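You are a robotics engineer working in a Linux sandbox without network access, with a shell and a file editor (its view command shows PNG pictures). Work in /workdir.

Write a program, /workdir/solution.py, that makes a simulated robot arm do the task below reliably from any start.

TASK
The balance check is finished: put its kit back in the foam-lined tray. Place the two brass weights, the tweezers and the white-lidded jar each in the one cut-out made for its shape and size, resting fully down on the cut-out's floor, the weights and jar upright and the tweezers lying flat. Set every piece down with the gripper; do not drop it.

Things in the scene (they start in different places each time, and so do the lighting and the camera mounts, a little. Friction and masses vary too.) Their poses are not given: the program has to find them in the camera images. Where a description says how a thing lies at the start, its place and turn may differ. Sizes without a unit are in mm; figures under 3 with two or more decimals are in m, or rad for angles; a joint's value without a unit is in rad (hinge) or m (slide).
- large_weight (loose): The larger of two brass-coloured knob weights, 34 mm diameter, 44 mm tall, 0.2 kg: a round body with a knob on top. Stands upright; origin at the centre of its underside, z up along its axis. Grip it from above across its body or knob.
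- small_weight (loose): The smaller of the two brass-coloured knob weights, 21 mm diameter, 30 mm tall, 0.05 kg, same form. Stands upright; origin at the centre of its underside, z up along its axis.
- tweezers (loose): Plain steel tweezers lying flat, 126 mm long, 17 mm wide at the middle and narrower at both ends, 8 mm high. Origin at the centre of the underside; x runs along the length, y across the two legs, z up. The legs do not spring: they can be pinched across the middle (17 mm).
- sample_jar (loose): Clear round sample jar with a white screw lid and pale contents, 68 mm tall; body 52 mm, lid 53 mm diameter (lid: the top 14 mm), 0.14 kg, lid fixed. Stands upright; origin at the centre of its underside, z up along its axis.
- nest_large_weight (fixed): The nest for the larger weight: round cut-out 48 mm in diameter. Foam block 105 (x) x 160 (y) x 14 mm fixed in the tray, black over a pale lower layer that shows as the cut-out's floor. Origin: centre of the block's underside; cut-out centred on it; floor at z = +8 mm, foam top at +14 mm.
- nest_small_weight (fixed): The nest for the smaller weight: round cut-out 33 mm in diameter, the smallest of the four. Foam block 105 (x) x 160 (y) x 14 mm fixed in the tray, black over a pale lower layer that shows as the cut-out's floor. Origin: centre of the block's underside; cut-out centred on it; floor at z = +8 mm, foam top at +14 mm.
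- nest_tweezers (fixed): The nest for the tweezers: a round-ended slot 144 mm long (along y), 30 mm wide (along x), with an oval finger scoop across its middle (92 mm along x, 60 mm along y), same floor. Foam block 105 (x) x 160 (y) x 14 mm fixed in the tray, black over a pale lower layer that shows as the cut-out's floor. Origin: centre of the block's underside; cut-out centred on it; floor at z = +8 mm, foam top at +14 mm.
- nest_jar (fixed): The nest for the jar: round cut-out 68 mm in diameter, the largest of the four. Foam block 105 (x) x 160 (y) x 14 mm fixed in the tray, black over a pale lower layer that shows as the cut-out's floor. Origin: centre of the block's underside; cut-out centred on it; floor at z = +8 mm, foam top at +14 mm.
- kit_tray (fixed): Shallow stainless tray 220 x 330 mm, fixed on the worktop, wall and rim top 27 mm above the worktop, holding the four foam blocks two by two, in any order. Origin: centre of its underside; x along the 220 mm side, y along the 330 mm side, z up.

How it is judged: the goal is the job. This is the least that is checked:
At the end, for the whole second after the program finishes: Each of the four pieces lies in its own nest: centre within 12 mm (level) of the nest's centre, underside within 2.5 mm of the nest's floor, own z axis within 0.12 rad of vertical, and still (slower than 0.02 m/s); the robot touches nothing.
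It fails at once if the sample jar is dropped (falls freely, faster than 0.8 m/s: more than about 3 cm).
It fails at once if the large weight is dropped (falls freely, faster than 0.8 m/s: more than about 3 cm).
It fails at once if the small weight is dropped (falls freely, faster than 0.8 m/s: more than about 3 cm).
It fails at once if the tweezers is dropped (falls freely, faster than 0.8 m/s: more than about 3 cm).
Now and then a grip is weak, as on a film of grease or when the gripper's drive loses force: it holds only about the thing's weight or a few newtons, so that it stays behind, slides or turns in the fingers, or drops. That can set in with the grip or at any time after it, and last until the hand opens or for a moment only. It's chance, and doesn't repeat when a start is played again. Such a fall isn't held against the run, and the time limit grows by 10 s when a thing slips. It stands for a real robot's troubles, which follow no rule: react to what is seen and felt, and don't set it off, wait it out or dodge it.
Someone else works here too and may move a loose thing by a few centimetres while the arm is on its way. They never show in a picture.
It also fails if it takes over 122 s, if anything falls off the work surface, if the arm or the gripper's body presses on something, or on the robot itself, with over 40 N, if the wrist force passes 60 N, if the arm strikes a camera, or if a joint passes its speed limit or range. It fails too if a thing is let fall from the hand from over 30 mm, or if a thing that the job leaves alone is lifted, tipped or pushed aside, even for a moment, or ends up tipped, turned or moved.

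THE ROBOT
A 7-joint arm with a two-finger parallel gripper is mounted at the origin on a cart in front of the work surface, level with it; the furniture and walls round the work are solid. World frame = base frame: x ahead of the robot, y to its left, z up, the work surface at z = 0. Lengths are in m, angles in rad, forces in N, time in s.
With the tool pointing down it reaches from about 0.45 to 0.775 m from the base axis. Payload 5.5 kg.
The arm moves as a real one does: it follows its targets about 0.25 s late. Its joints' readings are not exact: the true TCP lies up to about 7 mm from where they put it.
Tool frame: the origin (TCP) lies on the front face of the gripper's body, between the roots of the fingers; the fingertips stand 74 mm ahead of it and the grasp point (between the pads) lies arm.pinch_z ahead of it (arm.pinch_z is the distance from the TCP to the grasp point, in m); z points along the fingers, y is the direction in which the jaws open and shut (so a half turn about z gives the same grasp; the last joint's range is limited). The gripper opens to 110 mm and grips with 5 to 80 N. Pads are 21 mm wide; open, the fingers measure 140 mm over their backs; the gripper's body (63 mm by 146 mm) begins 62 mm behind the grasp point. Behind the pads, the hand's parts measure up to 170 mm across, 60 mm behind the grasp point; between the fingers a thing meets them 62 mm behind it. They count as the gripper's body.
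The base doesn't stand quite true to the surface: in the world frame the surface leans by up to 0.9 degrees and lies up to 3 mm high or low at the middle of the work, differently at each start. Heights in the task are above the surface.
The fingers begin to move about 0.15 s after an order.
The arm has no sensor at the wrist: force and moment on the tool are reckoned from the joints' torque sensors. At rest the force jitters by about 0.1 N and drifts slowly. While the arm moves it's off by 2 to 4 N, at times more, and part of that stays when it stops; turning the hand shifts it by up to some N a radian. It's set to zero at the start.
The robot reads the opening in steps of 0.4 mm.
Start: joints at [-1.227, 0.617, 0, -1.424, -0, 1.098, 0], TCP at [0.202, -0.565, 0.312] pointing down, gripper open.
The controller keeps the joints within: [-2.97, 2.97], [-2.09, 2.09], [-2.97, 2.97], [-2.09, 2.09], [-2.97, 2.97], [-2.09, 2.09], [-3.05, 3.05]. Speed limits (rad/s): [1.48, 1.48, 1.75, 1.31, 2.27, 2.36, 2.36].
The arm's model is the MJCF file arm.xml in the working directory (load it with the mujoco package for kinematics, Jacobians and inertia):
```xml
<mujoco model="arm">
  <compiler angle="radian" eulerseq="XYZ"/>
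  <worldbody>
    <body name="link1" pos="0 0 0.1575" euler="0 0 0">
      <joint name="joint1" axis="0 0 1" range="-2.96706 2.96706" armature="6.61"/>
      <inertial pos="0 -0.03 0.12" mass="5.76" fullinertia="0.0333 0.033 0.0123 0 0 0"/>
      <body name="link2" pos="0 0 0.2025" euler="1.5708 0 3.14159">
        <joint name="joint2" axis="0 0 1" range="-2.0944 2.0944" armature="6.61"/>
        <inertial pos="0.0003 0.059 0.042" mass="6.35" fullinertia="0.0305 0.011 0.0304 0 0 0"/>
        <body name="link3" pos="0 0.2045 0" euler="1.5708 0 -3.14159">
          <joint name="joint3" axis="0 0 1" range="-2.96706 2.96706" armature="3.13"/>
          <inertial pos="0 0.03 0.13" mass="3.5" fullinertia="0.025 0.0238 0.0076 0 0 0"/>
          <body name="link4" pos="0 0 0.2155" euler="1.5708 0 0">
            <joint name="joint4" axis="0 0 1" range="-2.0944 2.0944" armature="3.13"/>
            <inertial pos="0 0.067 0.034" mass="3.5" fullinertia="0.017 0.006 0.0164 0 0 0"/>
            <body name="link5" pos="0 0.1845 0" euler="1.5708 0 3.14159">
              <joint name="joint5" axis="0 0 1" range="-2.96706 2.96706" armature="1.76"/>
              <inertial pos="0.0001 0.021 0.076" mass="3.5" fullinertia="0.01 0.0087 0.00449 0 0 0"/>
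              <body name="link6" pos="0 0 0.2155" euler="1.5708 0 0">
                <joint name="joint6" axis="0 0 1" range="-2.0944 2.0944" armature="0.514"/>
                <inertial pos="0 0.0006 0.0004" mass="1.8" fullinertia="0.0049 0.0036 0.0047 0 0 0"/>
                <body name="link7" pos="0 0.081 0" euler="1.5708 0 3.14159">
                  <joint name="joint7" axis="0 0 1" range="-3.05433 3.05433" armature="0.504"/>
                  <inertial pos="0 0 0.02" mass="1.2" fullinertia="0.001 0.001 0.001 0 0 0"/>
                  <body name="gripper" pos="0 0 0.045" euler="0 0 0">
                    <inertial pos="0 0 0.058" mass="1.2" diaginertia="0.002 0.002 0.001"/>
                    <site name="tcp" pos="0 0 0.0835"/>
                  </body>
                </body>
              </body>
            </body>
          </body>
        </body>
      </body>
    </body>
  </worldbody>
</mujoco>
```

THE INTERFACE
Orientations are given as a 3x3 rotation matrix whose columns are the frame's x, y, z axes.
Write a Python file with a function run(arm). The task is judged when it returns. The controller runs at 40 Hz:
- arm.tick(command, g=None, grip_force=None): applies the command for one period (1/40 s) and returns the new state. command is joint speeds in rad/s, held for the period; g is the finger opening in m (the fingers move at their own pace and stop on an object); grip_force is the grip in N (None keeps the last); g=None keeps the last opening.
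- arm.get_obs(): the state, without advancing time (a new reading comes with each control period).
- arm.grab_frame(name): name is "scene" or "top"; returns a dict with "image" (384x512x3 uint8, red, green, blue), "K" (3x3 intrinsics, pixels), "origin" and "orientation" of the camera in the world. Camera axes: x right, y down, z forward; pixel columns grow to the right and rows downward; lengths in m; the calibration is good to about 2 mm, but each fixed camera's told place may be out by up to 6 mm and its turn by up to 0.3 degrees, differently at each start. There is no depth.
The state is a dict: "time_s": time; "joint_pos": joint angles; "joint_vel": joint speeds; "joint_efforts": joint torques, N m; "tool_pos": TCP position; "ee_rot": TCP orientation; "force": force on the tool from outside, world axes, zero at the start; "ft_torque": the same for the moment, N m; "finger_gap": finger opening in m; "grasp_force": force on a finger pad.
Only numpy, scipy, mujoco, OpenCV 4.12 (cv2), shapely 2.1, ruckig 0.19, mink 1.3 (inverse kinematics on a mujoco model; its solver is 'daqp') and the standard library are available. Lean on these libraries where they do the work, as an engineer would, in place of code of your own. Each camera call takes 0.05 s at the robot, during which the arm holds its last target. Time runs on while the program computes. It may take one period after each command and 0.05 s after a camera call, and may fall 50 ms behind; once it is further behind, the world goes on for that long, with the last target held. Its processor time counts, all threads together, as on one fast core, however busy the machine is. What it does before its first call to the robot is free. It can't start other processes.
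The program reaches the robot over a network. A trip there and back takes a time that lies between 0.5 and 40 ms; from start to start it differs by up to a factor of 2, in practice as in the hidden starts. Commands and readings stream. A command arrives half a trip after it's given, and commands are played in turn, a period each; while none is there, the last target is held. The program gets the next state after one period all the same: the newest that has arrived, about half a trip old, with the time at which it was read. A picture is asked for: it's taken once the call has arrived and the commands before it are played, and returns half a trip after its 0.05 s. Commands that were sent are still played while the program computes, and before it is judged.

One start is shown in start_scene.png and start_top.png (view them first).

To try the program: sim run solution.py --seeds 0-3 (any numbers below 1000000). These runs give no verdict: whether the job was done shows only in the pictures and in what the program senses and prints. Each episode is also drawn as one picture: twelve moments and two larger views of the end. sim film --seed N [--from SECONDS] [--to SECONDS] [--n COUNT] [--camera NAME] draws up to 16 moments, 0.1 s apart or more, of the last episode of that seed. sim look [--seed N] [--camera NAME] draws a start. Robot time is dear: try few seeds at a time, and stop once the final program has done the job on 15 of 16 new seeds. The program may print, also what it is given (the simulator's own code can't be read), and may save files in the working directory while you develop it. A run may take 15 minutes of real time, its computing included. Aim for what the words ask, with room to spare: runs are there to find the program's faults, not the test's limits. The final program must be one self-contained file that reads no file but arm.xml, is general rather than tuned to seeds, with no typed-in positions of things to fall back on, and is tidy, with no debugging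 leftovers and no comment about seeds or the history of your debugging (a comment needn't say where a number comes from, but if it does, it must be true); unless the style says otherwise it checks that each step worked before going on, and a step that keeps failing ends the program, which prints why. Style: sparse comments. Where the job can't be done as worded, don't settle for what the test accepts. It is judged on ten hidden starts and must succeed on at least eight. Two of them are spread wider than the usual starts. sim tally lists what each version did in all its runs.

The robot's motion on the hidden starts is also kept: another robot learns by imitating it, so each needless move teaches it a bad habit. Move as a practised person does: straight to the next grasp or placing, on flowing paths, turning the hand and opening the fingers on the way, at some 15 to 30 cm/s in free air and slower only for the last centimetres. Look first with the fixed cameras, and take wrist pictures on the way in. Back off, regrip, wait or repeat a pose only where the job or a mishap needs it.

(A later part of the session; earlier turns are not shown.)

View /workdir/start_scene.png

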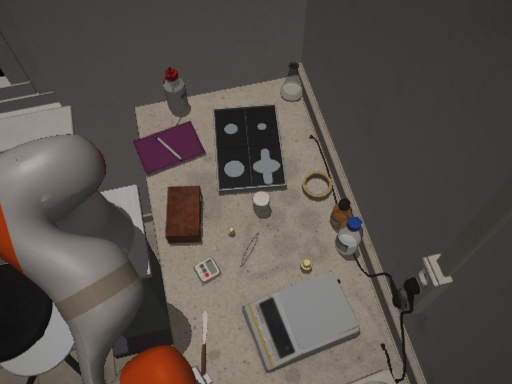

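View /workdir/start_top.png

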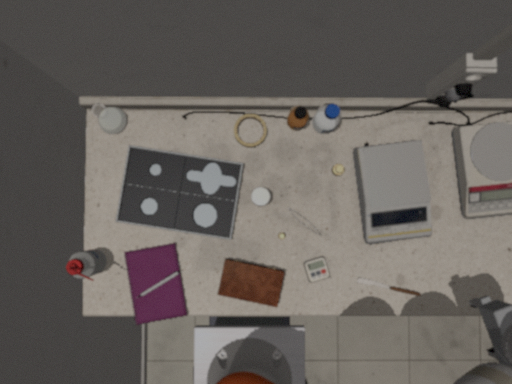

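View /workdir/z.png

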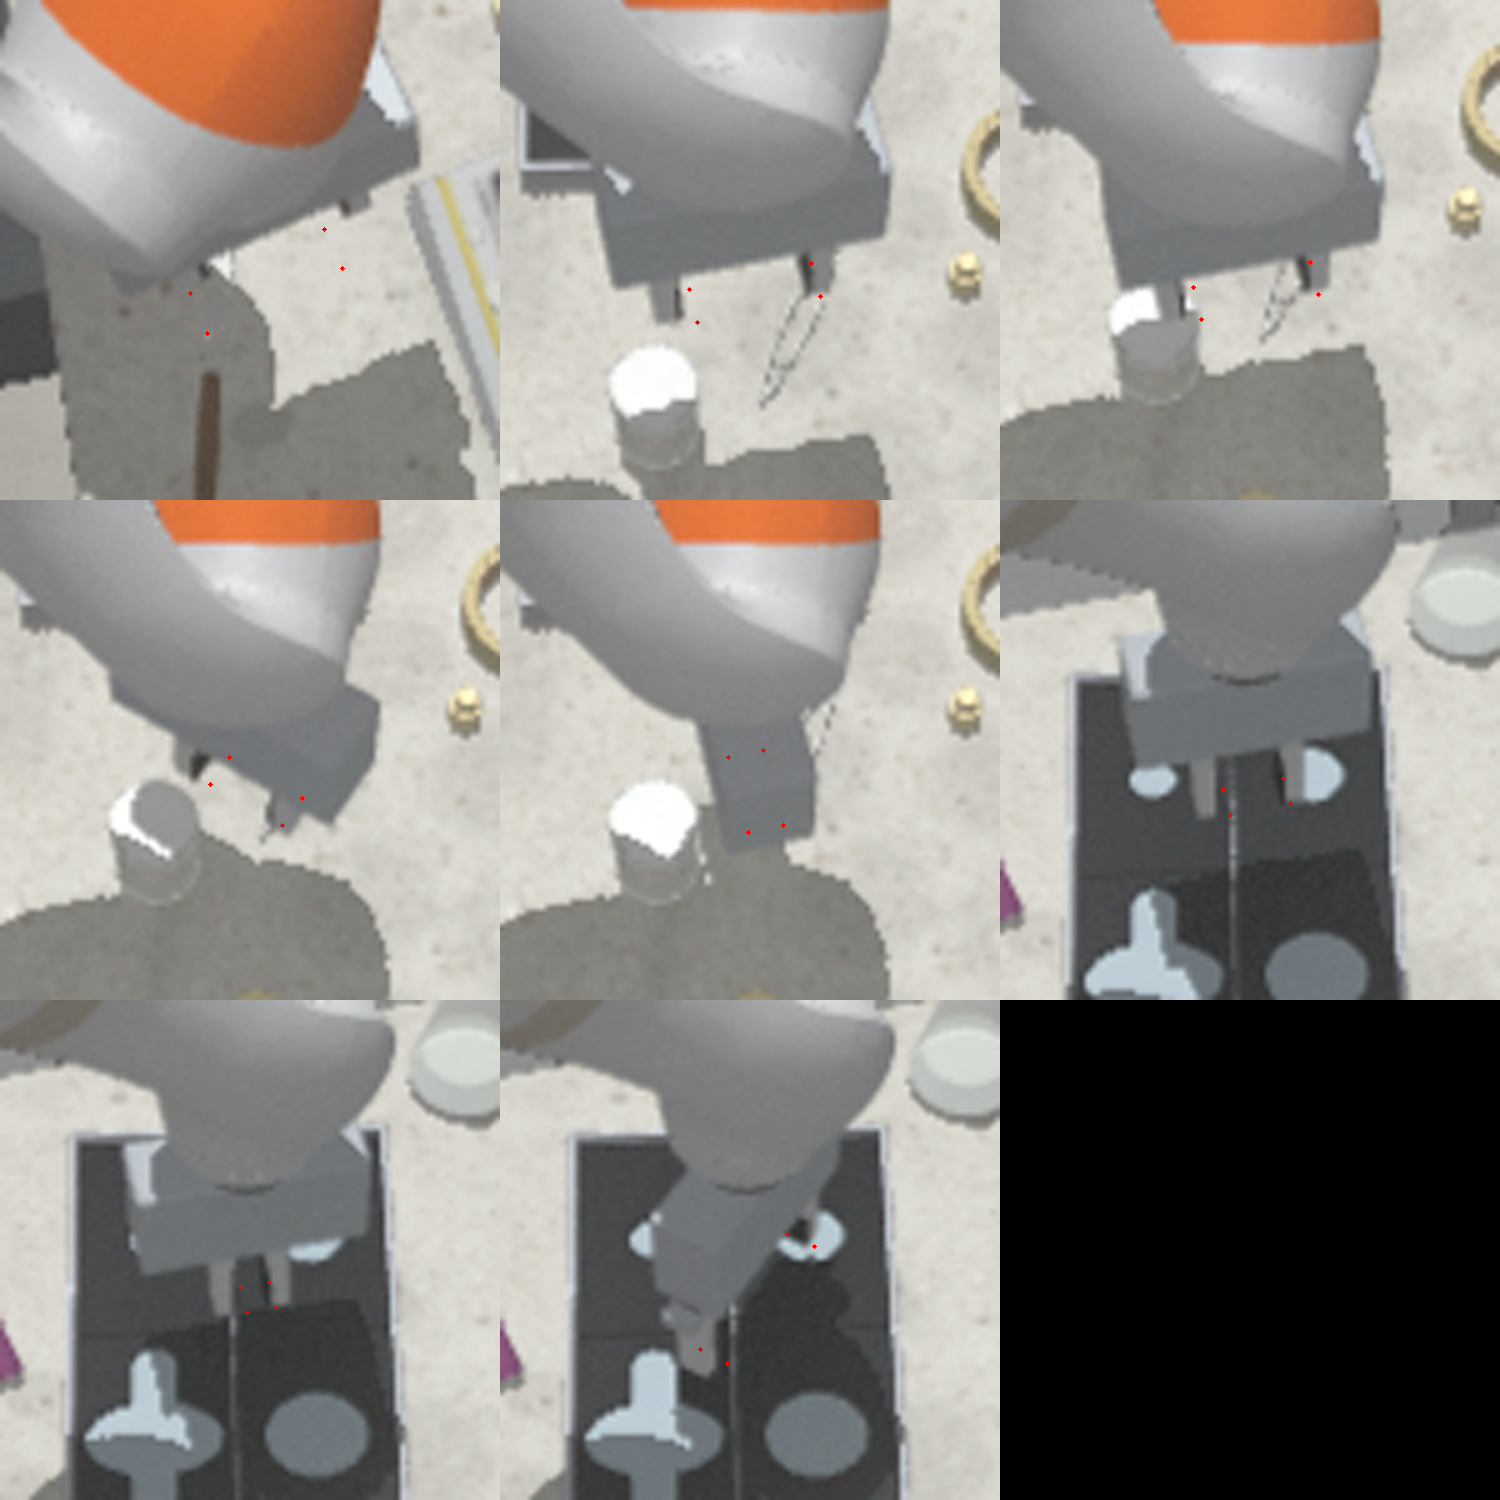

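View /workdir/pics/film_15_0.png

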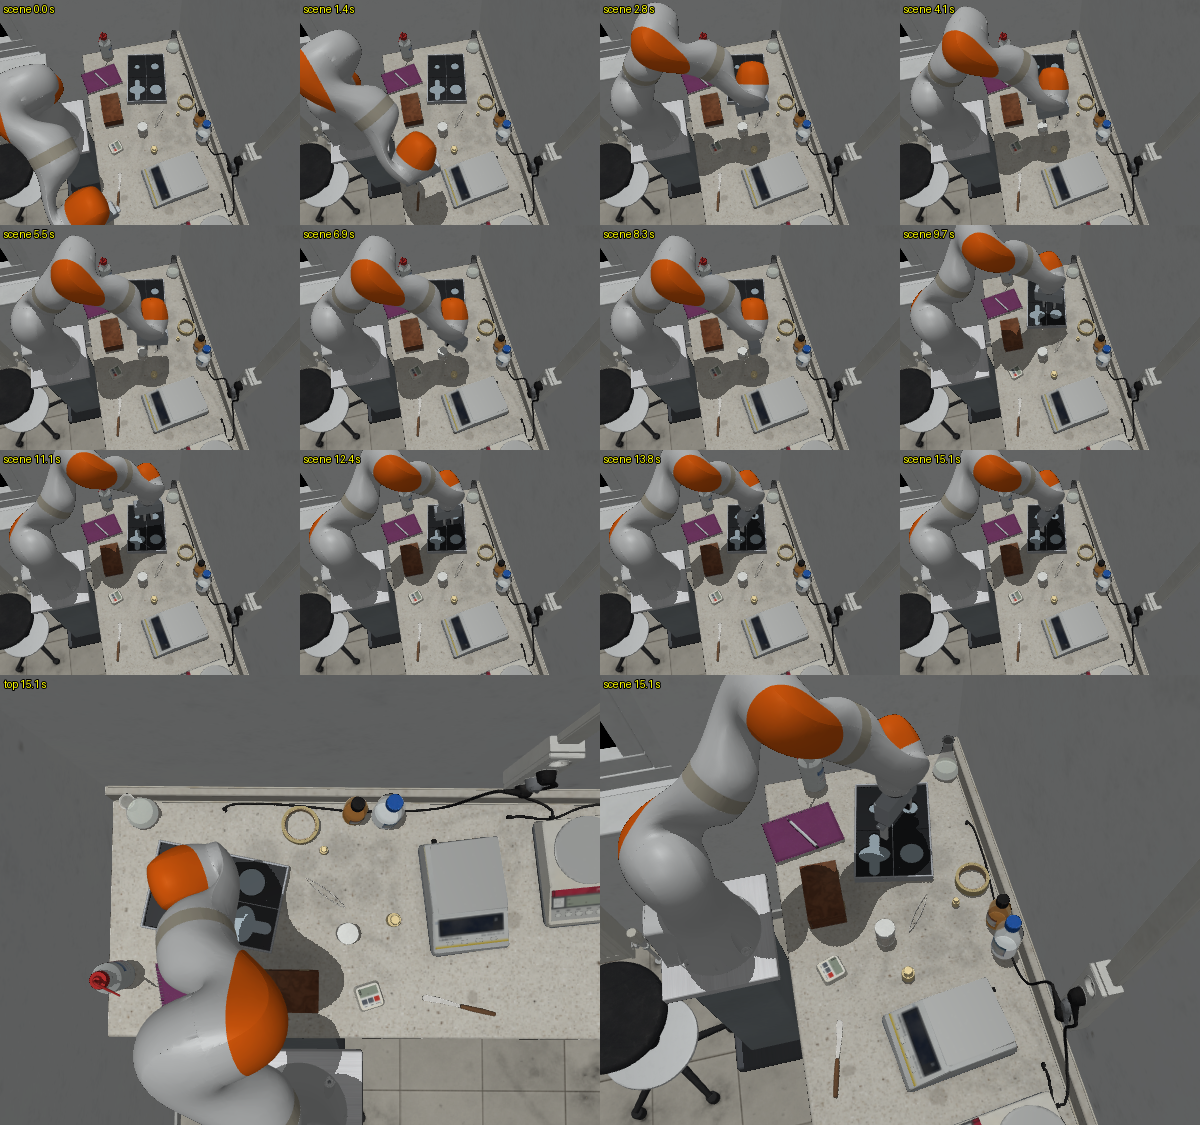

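```bash
cd /workdir; cat > util.py <<'E'
import pickle,cv2,numpy as np
def load(s): return pickle.load(open(f'data/s{s}.pkl','rb'))
def pr(c,p):
    x=(np.asarray(p)-c['origin'])@c['orientation']@c['K'].T; return x[...,:2]/x[...,2:]
def tile(ims,n):
    ims=list(ims)
    while len(ims)%n: ims.append(0*ims[0])
    return np.vstack([np.hstack(ims[i:i+n]) for i in range(0,len(ims),n)])
E
python - <<'E'
from util import *
for n in('top','scene'):
  ims=[];chs=[]
  for s in range(14):
    f=load(s)[n]; im=np.mean([x['image'] for x in f],0).astype(np.float32)
    u=(pr(f[0],[.52,-.11,0])-[68,68]).astype(int)
    im=im[u[1]:u[1]+136,u[0]:u[0]+136]
    L=np.log(im+3); y=(L[...,0]+L[...,1])/2-L[...,2]; y-=np.median(y)
    ims.append(cv2.resize((im[...,::-1]*170/np.median(im)).clip(0,255).astype(np.uint8),None,fx=3,fy=3,interpolation=cv2.INTER_CUBIC))
    chs.append(cv2.resize((110+y*500).clip(0,255).astype(np.uint8),None,fx=3,fy=3,interpolation=cv2.INTER_NEAREST))
  cv2.imwrite(f'm_{n}.png',tile(ims,4)); cv2.imwrite(f'c_{n}.png',tile(chs,4))
E
```

View /workdir/m_scene.png

View /workdir/c_scene.png

View /workdir/c_top.png

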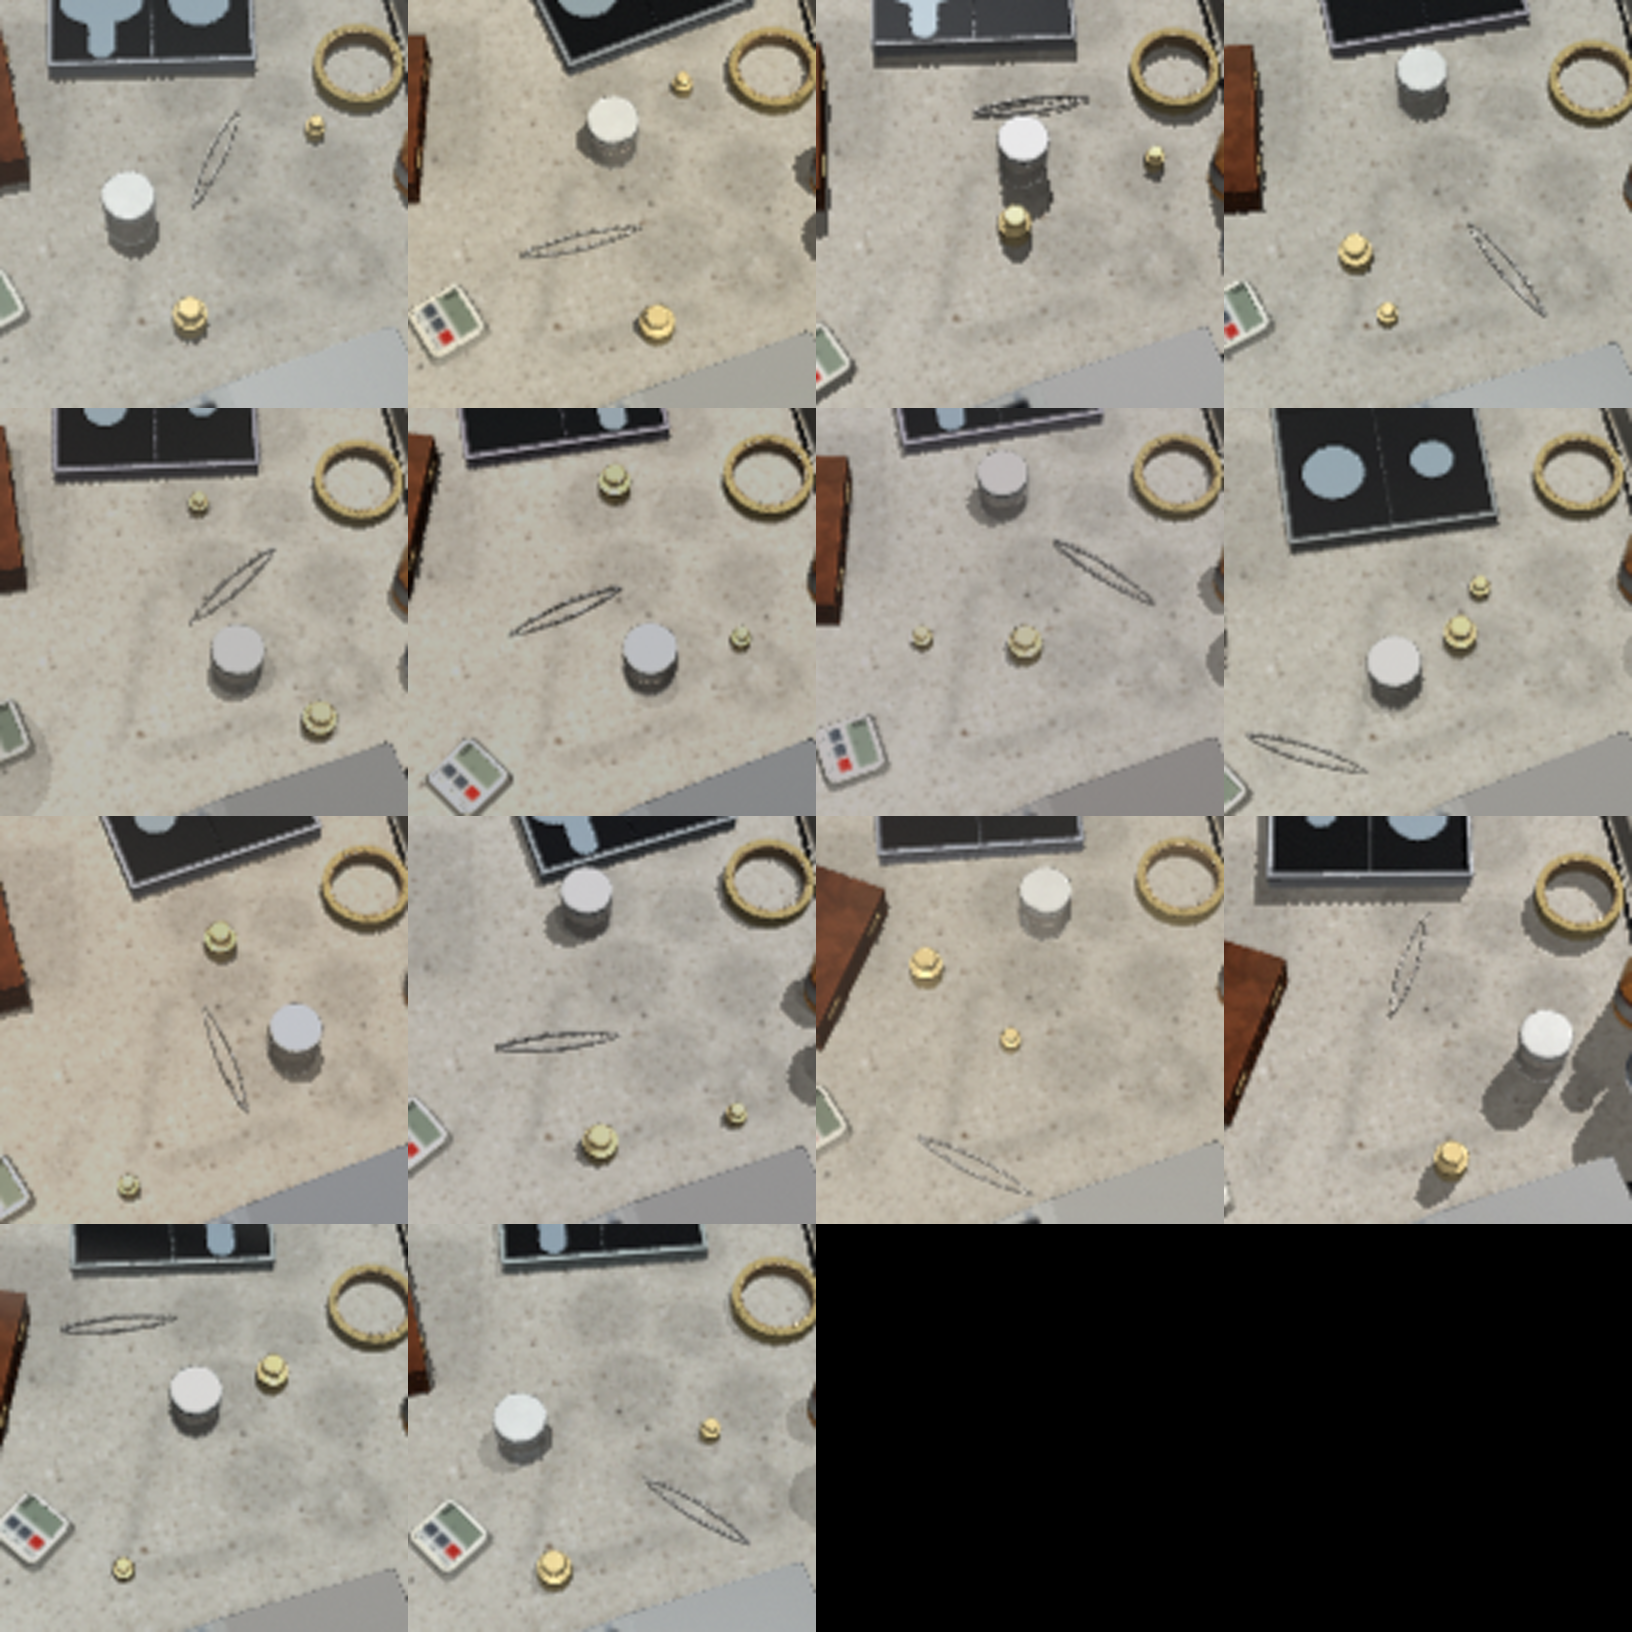

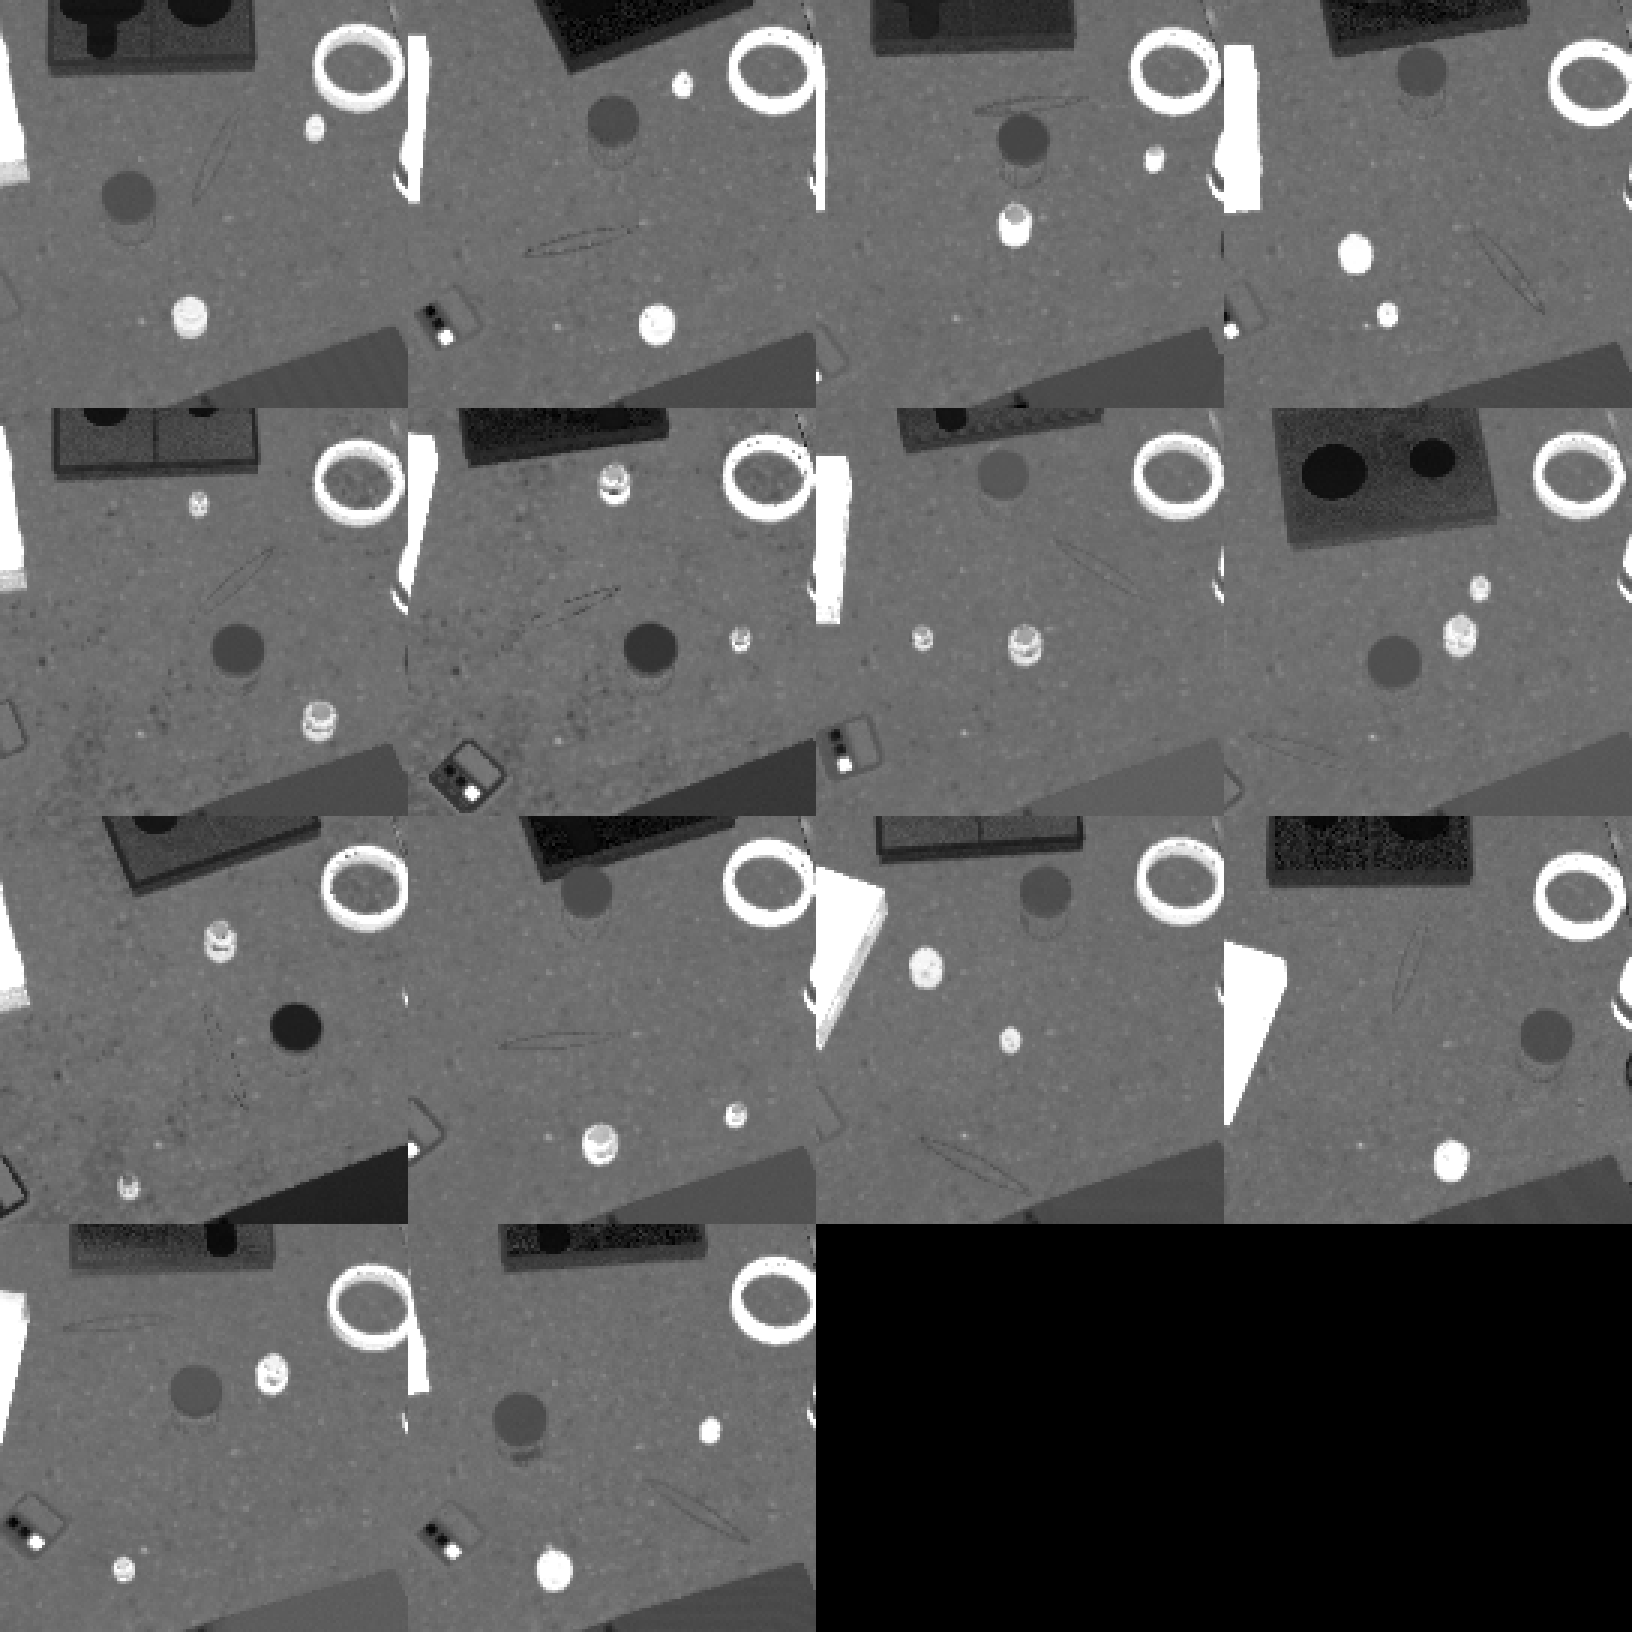

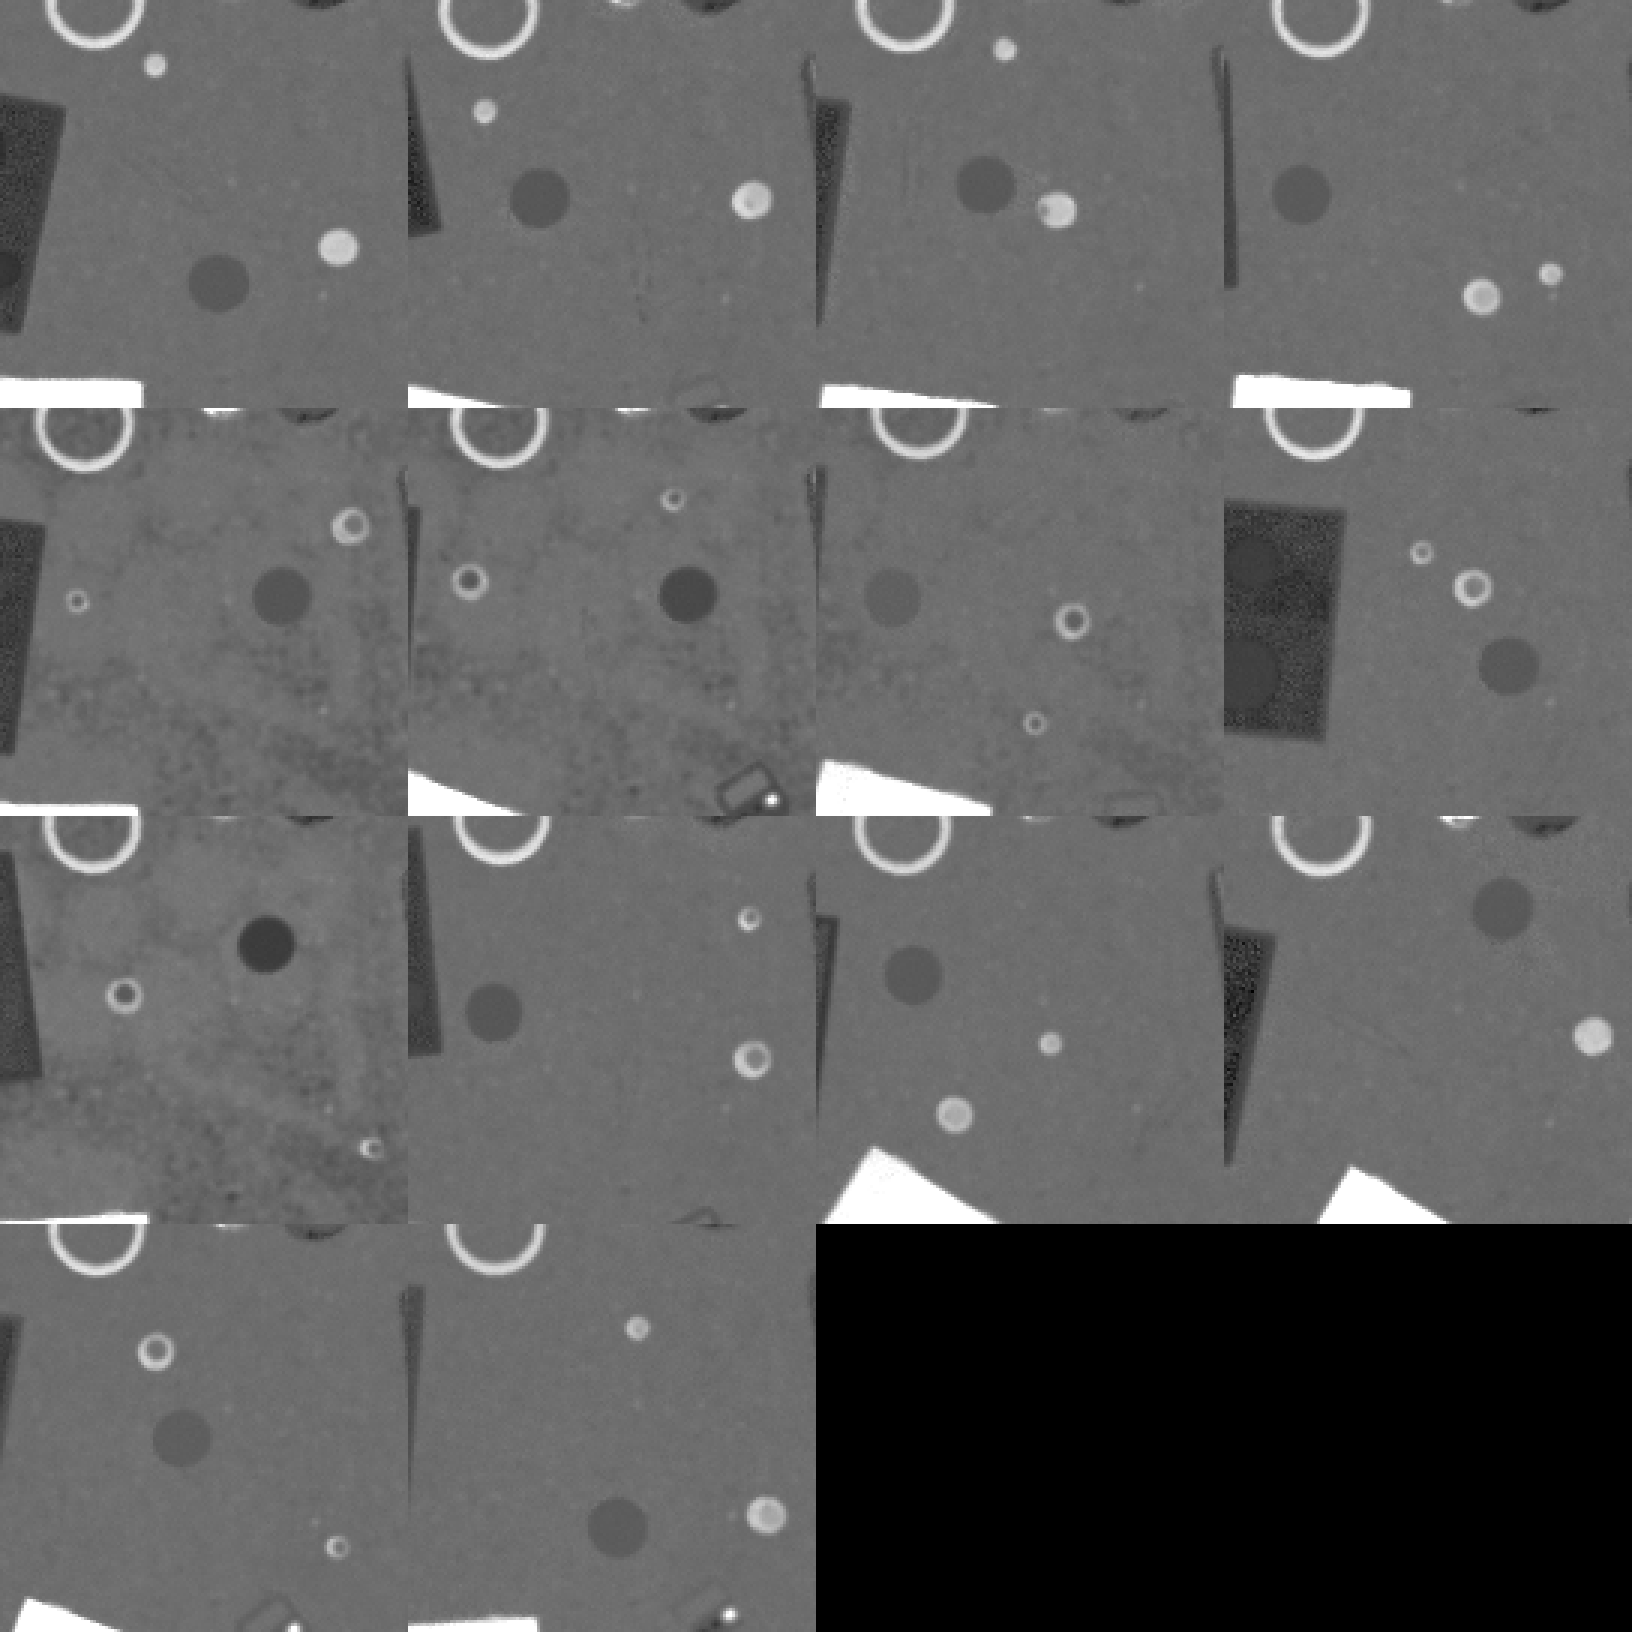

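```bash
cd /workdir; cat > t1.py <<'E'
from util import *
log,shots=pickle.load(open('data/p2.pkl','rb'))
def box(lo,hi):
    c=np.array([[x,y,z] for x in(lo[0],hi[0]) for y in(lo[1],hi[1]) for z in(lo[2],hi[2])])
    return [(c[i],c[j]) for i in range(8) for j in range(i) if bin(i^j).count('1')==1]
ims=[]
for o,f,_ in [shots[i] for i in(2,4,5,6,7,8)]:
    c=f['scene']; R=o['ee_rot']; S=8
    u=pr(c,o['tool_pos']); u0=(u-[40,35]).astype(int)
    im=c['image'][u0[1]:u0[1]+70,u0[0]:u0[0]+75,::-1]
    im=cv2.resize((255*(im/130.).clip(0,1)).astype(np.uint8),None,fx=S,fy=S,interpolation=cv2.INTER_NEAREST)
    g=o['finger_gap']/2
    for a,b in box([-.0315,-.073,-.072],[.0315,.073,0])+box([-.0105,g,0],[.0105,g+.012,.074])+box([-.0105,-g-.012,0],[.0105,-g,.074]):
        v=[tuple(((pr(c,o['tool_pos']+R@p)+[-2.6,-.3]-u0+.5)*S).astype(int)) for p in(a,b)]
        cv2.line(im,*v,(0,0,255),1)
    ims.append(im)
cv2.imwrite('z.png',tile(ims,3))
for s in range(14):
    out=[]
    for n in('top','scene'):
        c=load(s)[n][0]; g=c['image'].astype(np.float32).mean(2)
        X,Y=np.meshgrid(np.arange(.3,.75,.001),np.arange(-.1,.45,.001),indexing='ij')
        u=pr(c,np.dstack([X,Y,X*0+.0125])).astype(np.float32); r=cv2.remap(g,u[...,0],u[...,1],cv2.INTER_LINEAR)
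        m=cv2.morphologyEx((r>78).astype(np.uint8),cv2.MORPH_OPEN,np.ones((7,7)))
        k,l,st,ce=cv2.connectedComponentsWithStats(m)
        b=sorted([(st[i,4],ce[i,1]+300,ce[i,0]-100) for i in range(1,k) if 400<st[i,4]<9000 and r[cv2.dilate((l==i).astype(np.uint8),np.ones((13,13)))>m].mean()<62 and st[i,0]>0 and st[i,1]>0])
        out.append(np.array(b))
        P=np.array(b)[:,1:]
        print(s,n,np.round(b,1).tolist(),np.round(sorted(np.linalg.norm(P[i]-P[j]) for i in range(len(P)) for j in range(i)),1))
E
python t1.py
```

View /workdir/z.png

```text
0 top [[1063.0, 501.7, 302.3], [2083.0, 607.0, 281.0], [4096.0, 575.0, 121.4]] [107.5 162.8 195.2]
0 scene [[717.0, 495.2, 312.9], [1657.0, 601.2, 291.6], [3472.0, 568.7, 130.0], [6810.0, 462.9, 148.1]] [107.4 108.1 164.9 167.9 197.2 199.3]
1 top [[945.0, 511.4, 308.6], [1943.0, 645.0, 168.3], [3863.0, 540.1, 149.3], [7017.0, 616.5, 327.2]] [106.6 106.7 161.4 161.9 193.6 193.7]
1 scene [[714.0, 518.7, 304.0], [1611.0, 652.4, 162.5], [3340.0, 547.2, 144.0], [6029.0, 623.5, 322.9]] [106.5 106.8 162.4 163.  194.5 194.6]
2 top [[1058.0, 609.6, 309.7], [2082.0, 582.7, 149.1], [4081.0, 503.4, 327.2], [7556.0, 476.8, 166.3]] [107.3 107.6 162.8 163.1 194.9 195.4]
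2 scene [[820.0, 602.5, 318.4], [1815.0, 575.6, 156.5], [3646.0, 496.6, 335.7]] [107.3 164.1 195.8]
3 top [[1042.0, 600.1, 329.9]] []
3 scene [[649.0, 600.9, 330.8], [1583.0, 499.5, 164.9], [3302.0, 606.2, 169.7], [6068.0, 493.9, 326.6]] [106.8 107.  161.2 161.8 192.9 194.4]
4 top [[1119.0, 568.8, 133.6], [2203.0, 463.8, 151.9], [4026.0, 491.7, 311.1], [7554.0, 596.6, 292.5]] [106.5 106.6 161.2 161.6 193.3 193.5]
4 scene [[414.0, 480.0, 72.8], [810.0, 567.3, 134.2], [1734.0, 461.4, 152.6], [3449.0, 488.1, 312.5], [6509.0, 593.9, 294.5]] [ 81.9 106.7 107.3 107.4 162.1 162.4 194.1 195.1 239.8 249.2]
5 top [[2161.0, 487.8, 338.4], [4093.0, 594.2, 329.0]] [106.8]
5 scene [[803.0, 472.8, 175.7], [1751.0, 485.9, 338.9], [3528.0, 593.1, 329.8]] [107.6 163.8 195.5]
6 top [[2016.0, 612.9, 337.3], [3933.0, 505.9, 342.6]] [107.1]
6 scene [[830.0, 607.7, 182.1], [1717.0, 615.5, 344.9], [3496.0, 508.2, 350.7]] [107.4 163.  195.8]
7 top [[1002.0, 590.8, 223.9], [2080.0, 573.2, 62.2], [4024.0, 466.7, 73.5], [7428.0, 484.1, 234.8]] [107.1 107.2 162.2 162.6 194.2 194.9]
7 scene [[801.0, 586.7, 228.0], [1725.0, 568.3, 65.2], [3556.0, 461.9, 77.1], [6587.0, 480.3, 240.3]] [107.  107.2 163.8 164.3 195.8 196. ]
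8 top [[1120.0, 604.6, 316.5]] []
8 scene [[777.0, 612.9, 314.2], [1753.0, 525.4, 141.4], [3519.0, 631.4, 154.0], [6470.0, 506.7, 302.3]] [106.7 106.9 161.3 162.  193.7 193.8]
9 top [[2115.0, 519.2, 307.2], [3999.0, 625.0, 318.4]] [106.4]
9 scene [[771.0, 633.5, 163.6], [1678.0, 509.4, 313.4], [3423.0, 615.6, 324.8]] [106.8 162.1 194.4]
10 top [[1045.0, 604.4, 320.6], [4181.0, 581.2, 159.8]] [162.4]
10 scene [[734.0, 609.4, 328.6], [1686.0, 479.1, 182.6], [3482.0, 585.8, 166.6], [6411.0, 502.6, 345.5]] [107.9 108.2 163.7 164.5 195.6 197.3]
11 top [[924.0, 453.4, 153.1], [1864.0, 483.7, 311.6], [3768.0, 558.1, 133.2], [6816.0, 588.1, 291.6]] [106.3 106.5 161.2 161.4 193.1 193.3]
11 scene [[445.0, 415.8, 252.9], [602.0, 453.1, 149.3], [1368.0, 482.8, 307.2], [3085.0, 557.8, 129.6], [5588.0, 587.4, 287.5]] [ 86.2 106.5 106.6 110.  160.7 160.7 175.1 188.1 192.7 192.9]
12 top [[1052.0, 494.1, 338.7], [4036.0, 599.9, 324.8]] [106.7]
12 scene [[682.0, 495.4, 328.2], [1593.0, 474.5, 169.0], [3252.0, 601.2, 315.4], [6334.0, 580.3, 154.8]] [106.6 106.8 160.6 161.9 193.1 193.6]
13 top [[2072.0, 627.4, 322.6], [4034.0, 520.7, 333.1]] [107.1]
13 scene [[696.0, 607.7, 159.9], [1517.0, 623.6, 321.5], [3222.0, 517.1, 332.7], [6197.0, 500.9, 170.1]] [107.1 107.3 162.4 163.4 194.9 195.1]
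```

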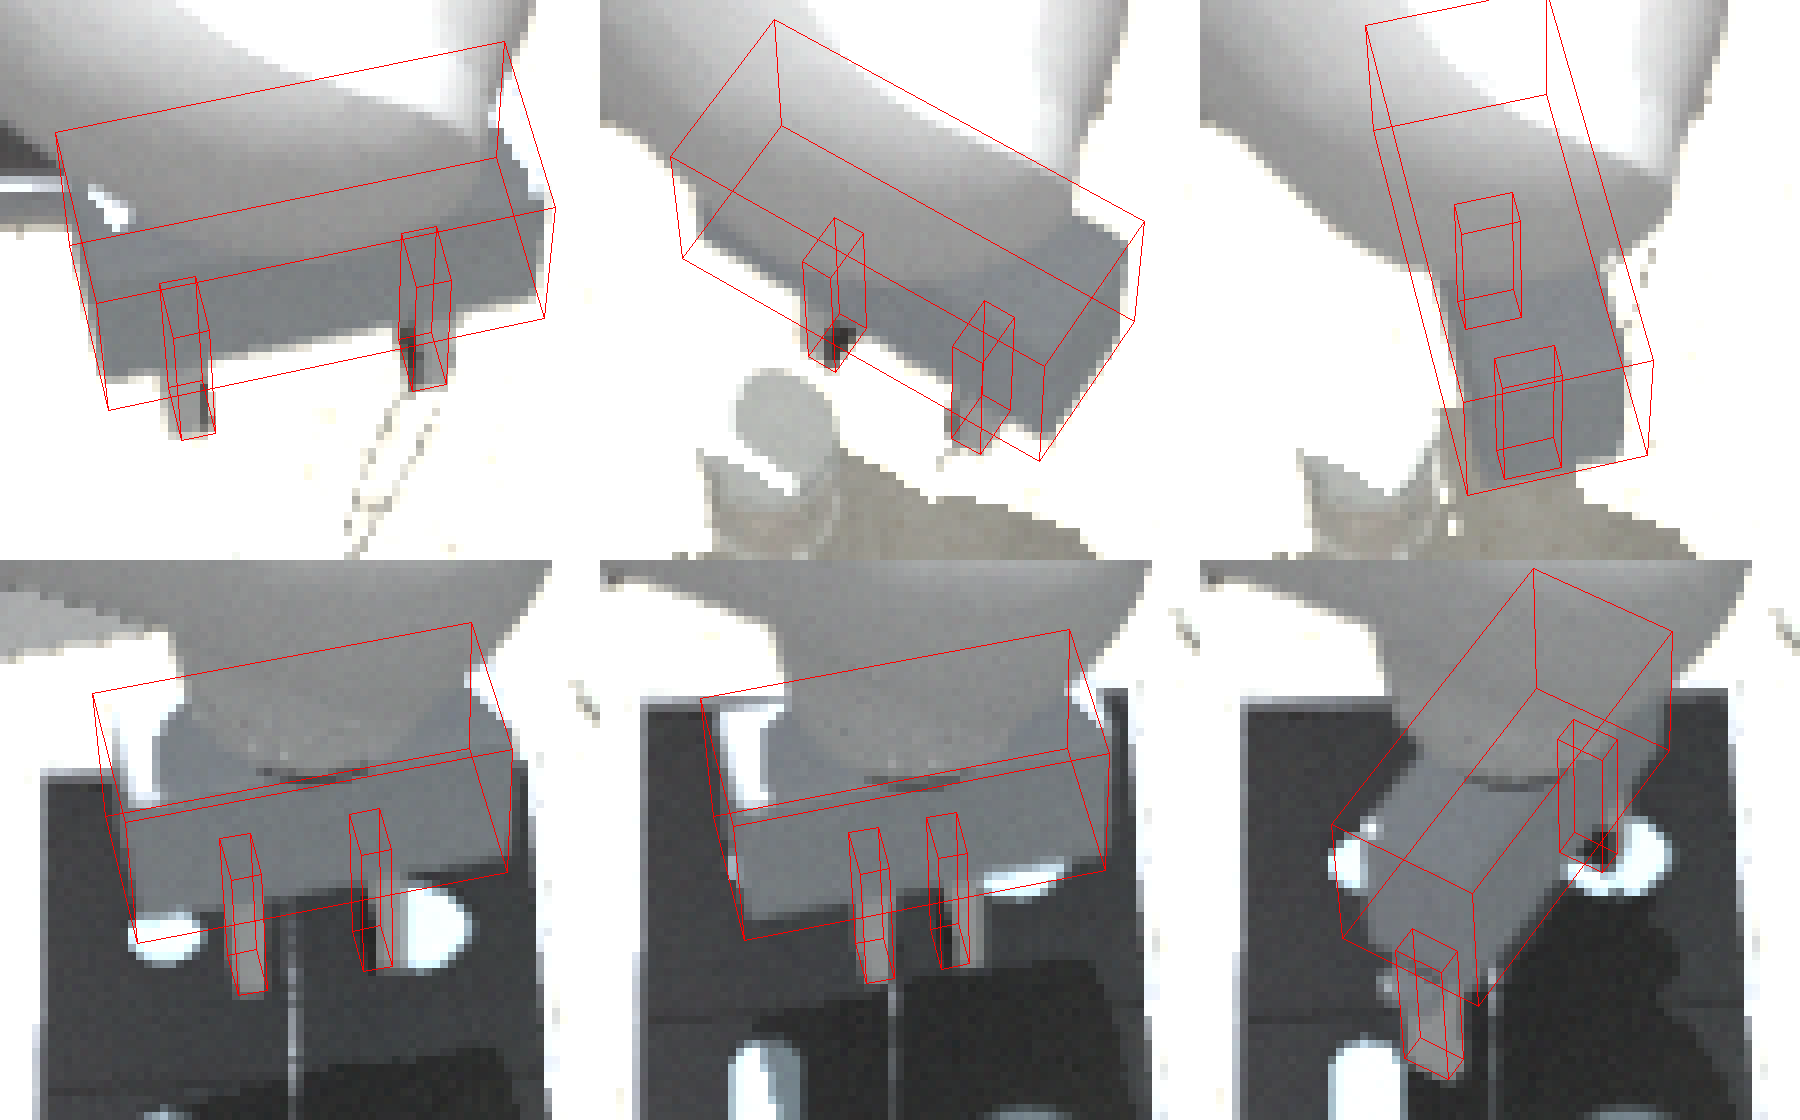

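```bash
cd /workdir; cat > t2.py <<'E'
from util import *
from scipy.optimize import least_squares, minimize
from scipy import signal
from scipy.ndimage import map_coordinates
log,shots=pickle.load(open('data/p2.pkl','rb'))
t=np.array([o['time_s'] for _,_,o in log]); qt=np.array([q for q,_,_ in log]); qm=np.array([o['joint_pos'] for _,_,o in log])
T=np.arange(0,t[-1],.002)
def sim(x,j):
    u=np.interp(T-x[0],t,qt[:,j])-qt[0,j]
    b,a=signal.bilinear([1],np.polymul([x[1],1],[x[2],1]),500); return np.interp(t,T,signal.lfilter(b,a,u))+qt[0,j]
for j in(0,1,3,6):
    r=least_squares(lambda x:sim(x,j)-qm[:,j],[.04,.14,.05]); print(j,r.x,np.abs(r.fun).max())
def feats(im):
    L=np.log(im.astype(np.float32)+3); return np.dstack([L.mean(2),3*((L[...,0]+L[...,1])/2-L[...,2])])
def samp(a,u): return map_coordinates(a,[u[:,1],u[:,0]],order=1)
data=[]
for o,f,_ in shots[2:]:
    c=f['scene']; F=feats(c['image']); R=o['ee_rot']; e=R.T@(c['origin']-o['tool_pos'])
    sx,sy=np.sign(e[:2])
    P=np.array([[sx*.025,y,-.02] for y in np.linspace(-.06,.06,15)] if abs(e[0])>abs(e[1]) else [[x,sy*.073,-.02] for x in np.linspace(-.015,.015,9)])
    u=pr(c,o['tool_pos']+P@R.T)+[-2.6,0]; ref=np.median(F[u[:,1].astype(int),u[:,0].astype(int)],0)
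    D=cv2.GaussianBlur(np.clip(np.linalg.norm(F-ref,axis=2)/.35,0,1),(0,0),.6)
    data.append((o,c,D,sx,sy))
def score(x,d,off):
    hx,hy,zb,zt=x; o,c,D,sx,sy=d; R=o['ee_rot']
    E=[([sx*hx,-hy,zb],[sx*hx,hy,zb],30),([-hx,sy*hy,zb],[hx,sy*hy,zb],10),([sx*hx,-sy*hy,zb],[sx*hx,-sy*hy,zt],10),([-sx*hx,sy*hy,zb],[-sx*hx,sy*hy,zt],10),([-hx,-sy*hy,zt],[hx,-sy*hy,zt],10),([-sx*hx,-hy,zt],[-sx*hx,hy,zt],30)]
    ce=pr(c,o['tool_pos']+R@[0,0,-.035]); s=0
    for a,b,n in E:
        u=pr(c,o['tool_pos']+np.linspace(a,b,n+2)[1:-1]@R.T); tt=u[-1]-u[0]; nn=np.array([tt[1],-tt[0]])/np.hypot(*tt); nn*=np.sign(nn@(u[0]-ce))
        s+=(samp(D,u+off+.7*nn)-samp(D,u+off-.7*nn)).sum()
    return s
for zb in(0,-2,-4):
  f=lambda x:-sum(score(np.r_[x[:2],zb,x[2]]/1e3,d,x[3:5] if i<4 else x[5:7]) for i,d in enumerate(data))
  r=minimize(f,[25,73,-72,-2.6,-.3,-2.3,0],method='Powell'); print(zb,r.x.round(2),r.fun)
  if zb==0: g=np.r_[r.x[:2],0,r.x[2]]/1e3
for d in data:
    r=minimize(lambda x:-score(g,d,x),[-2.5,-.3],method='Nelder-Mead'); print(r.x.round(2),r.fun)
E
python t2.py
```

```text
0 [0.039      0.14361908 0.06554938] 0.003593052652938966
1 [0.03420454 0.13776212 0.07523825] 0.0007085709975755972
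3 [0.03409661 0.14381525 0.06982854] 0.0012031315312233115
6 [0.03234132 0.14027917 0.07497874] 0.005121293728976517
0 [ 22.88  71.7  -10.22  -2.61  -0.85  -1.55  -0.54] -218.82253
-2 [ 23.57  71.82 -63.09  -2.69  -0.66  -1.61  -0.34] -204.37614
-4 [ 23.51  71.68 -65.16  -2.67  -0.29  -1.62   0.08] -204.35495
[-2.49 -0.96] -35.35746383666992
[-2.52 -0.88] -34.21263122558594
[-2.6  -0.81] -32.97646713256836
[-3.08 -0.59] -18.851184844970703
[-1.44 -0.56] -35.99969482421875
[-1.58 -0.54] -34.91193771362305
[-1.62 -0.41] -28.694244384765625
```

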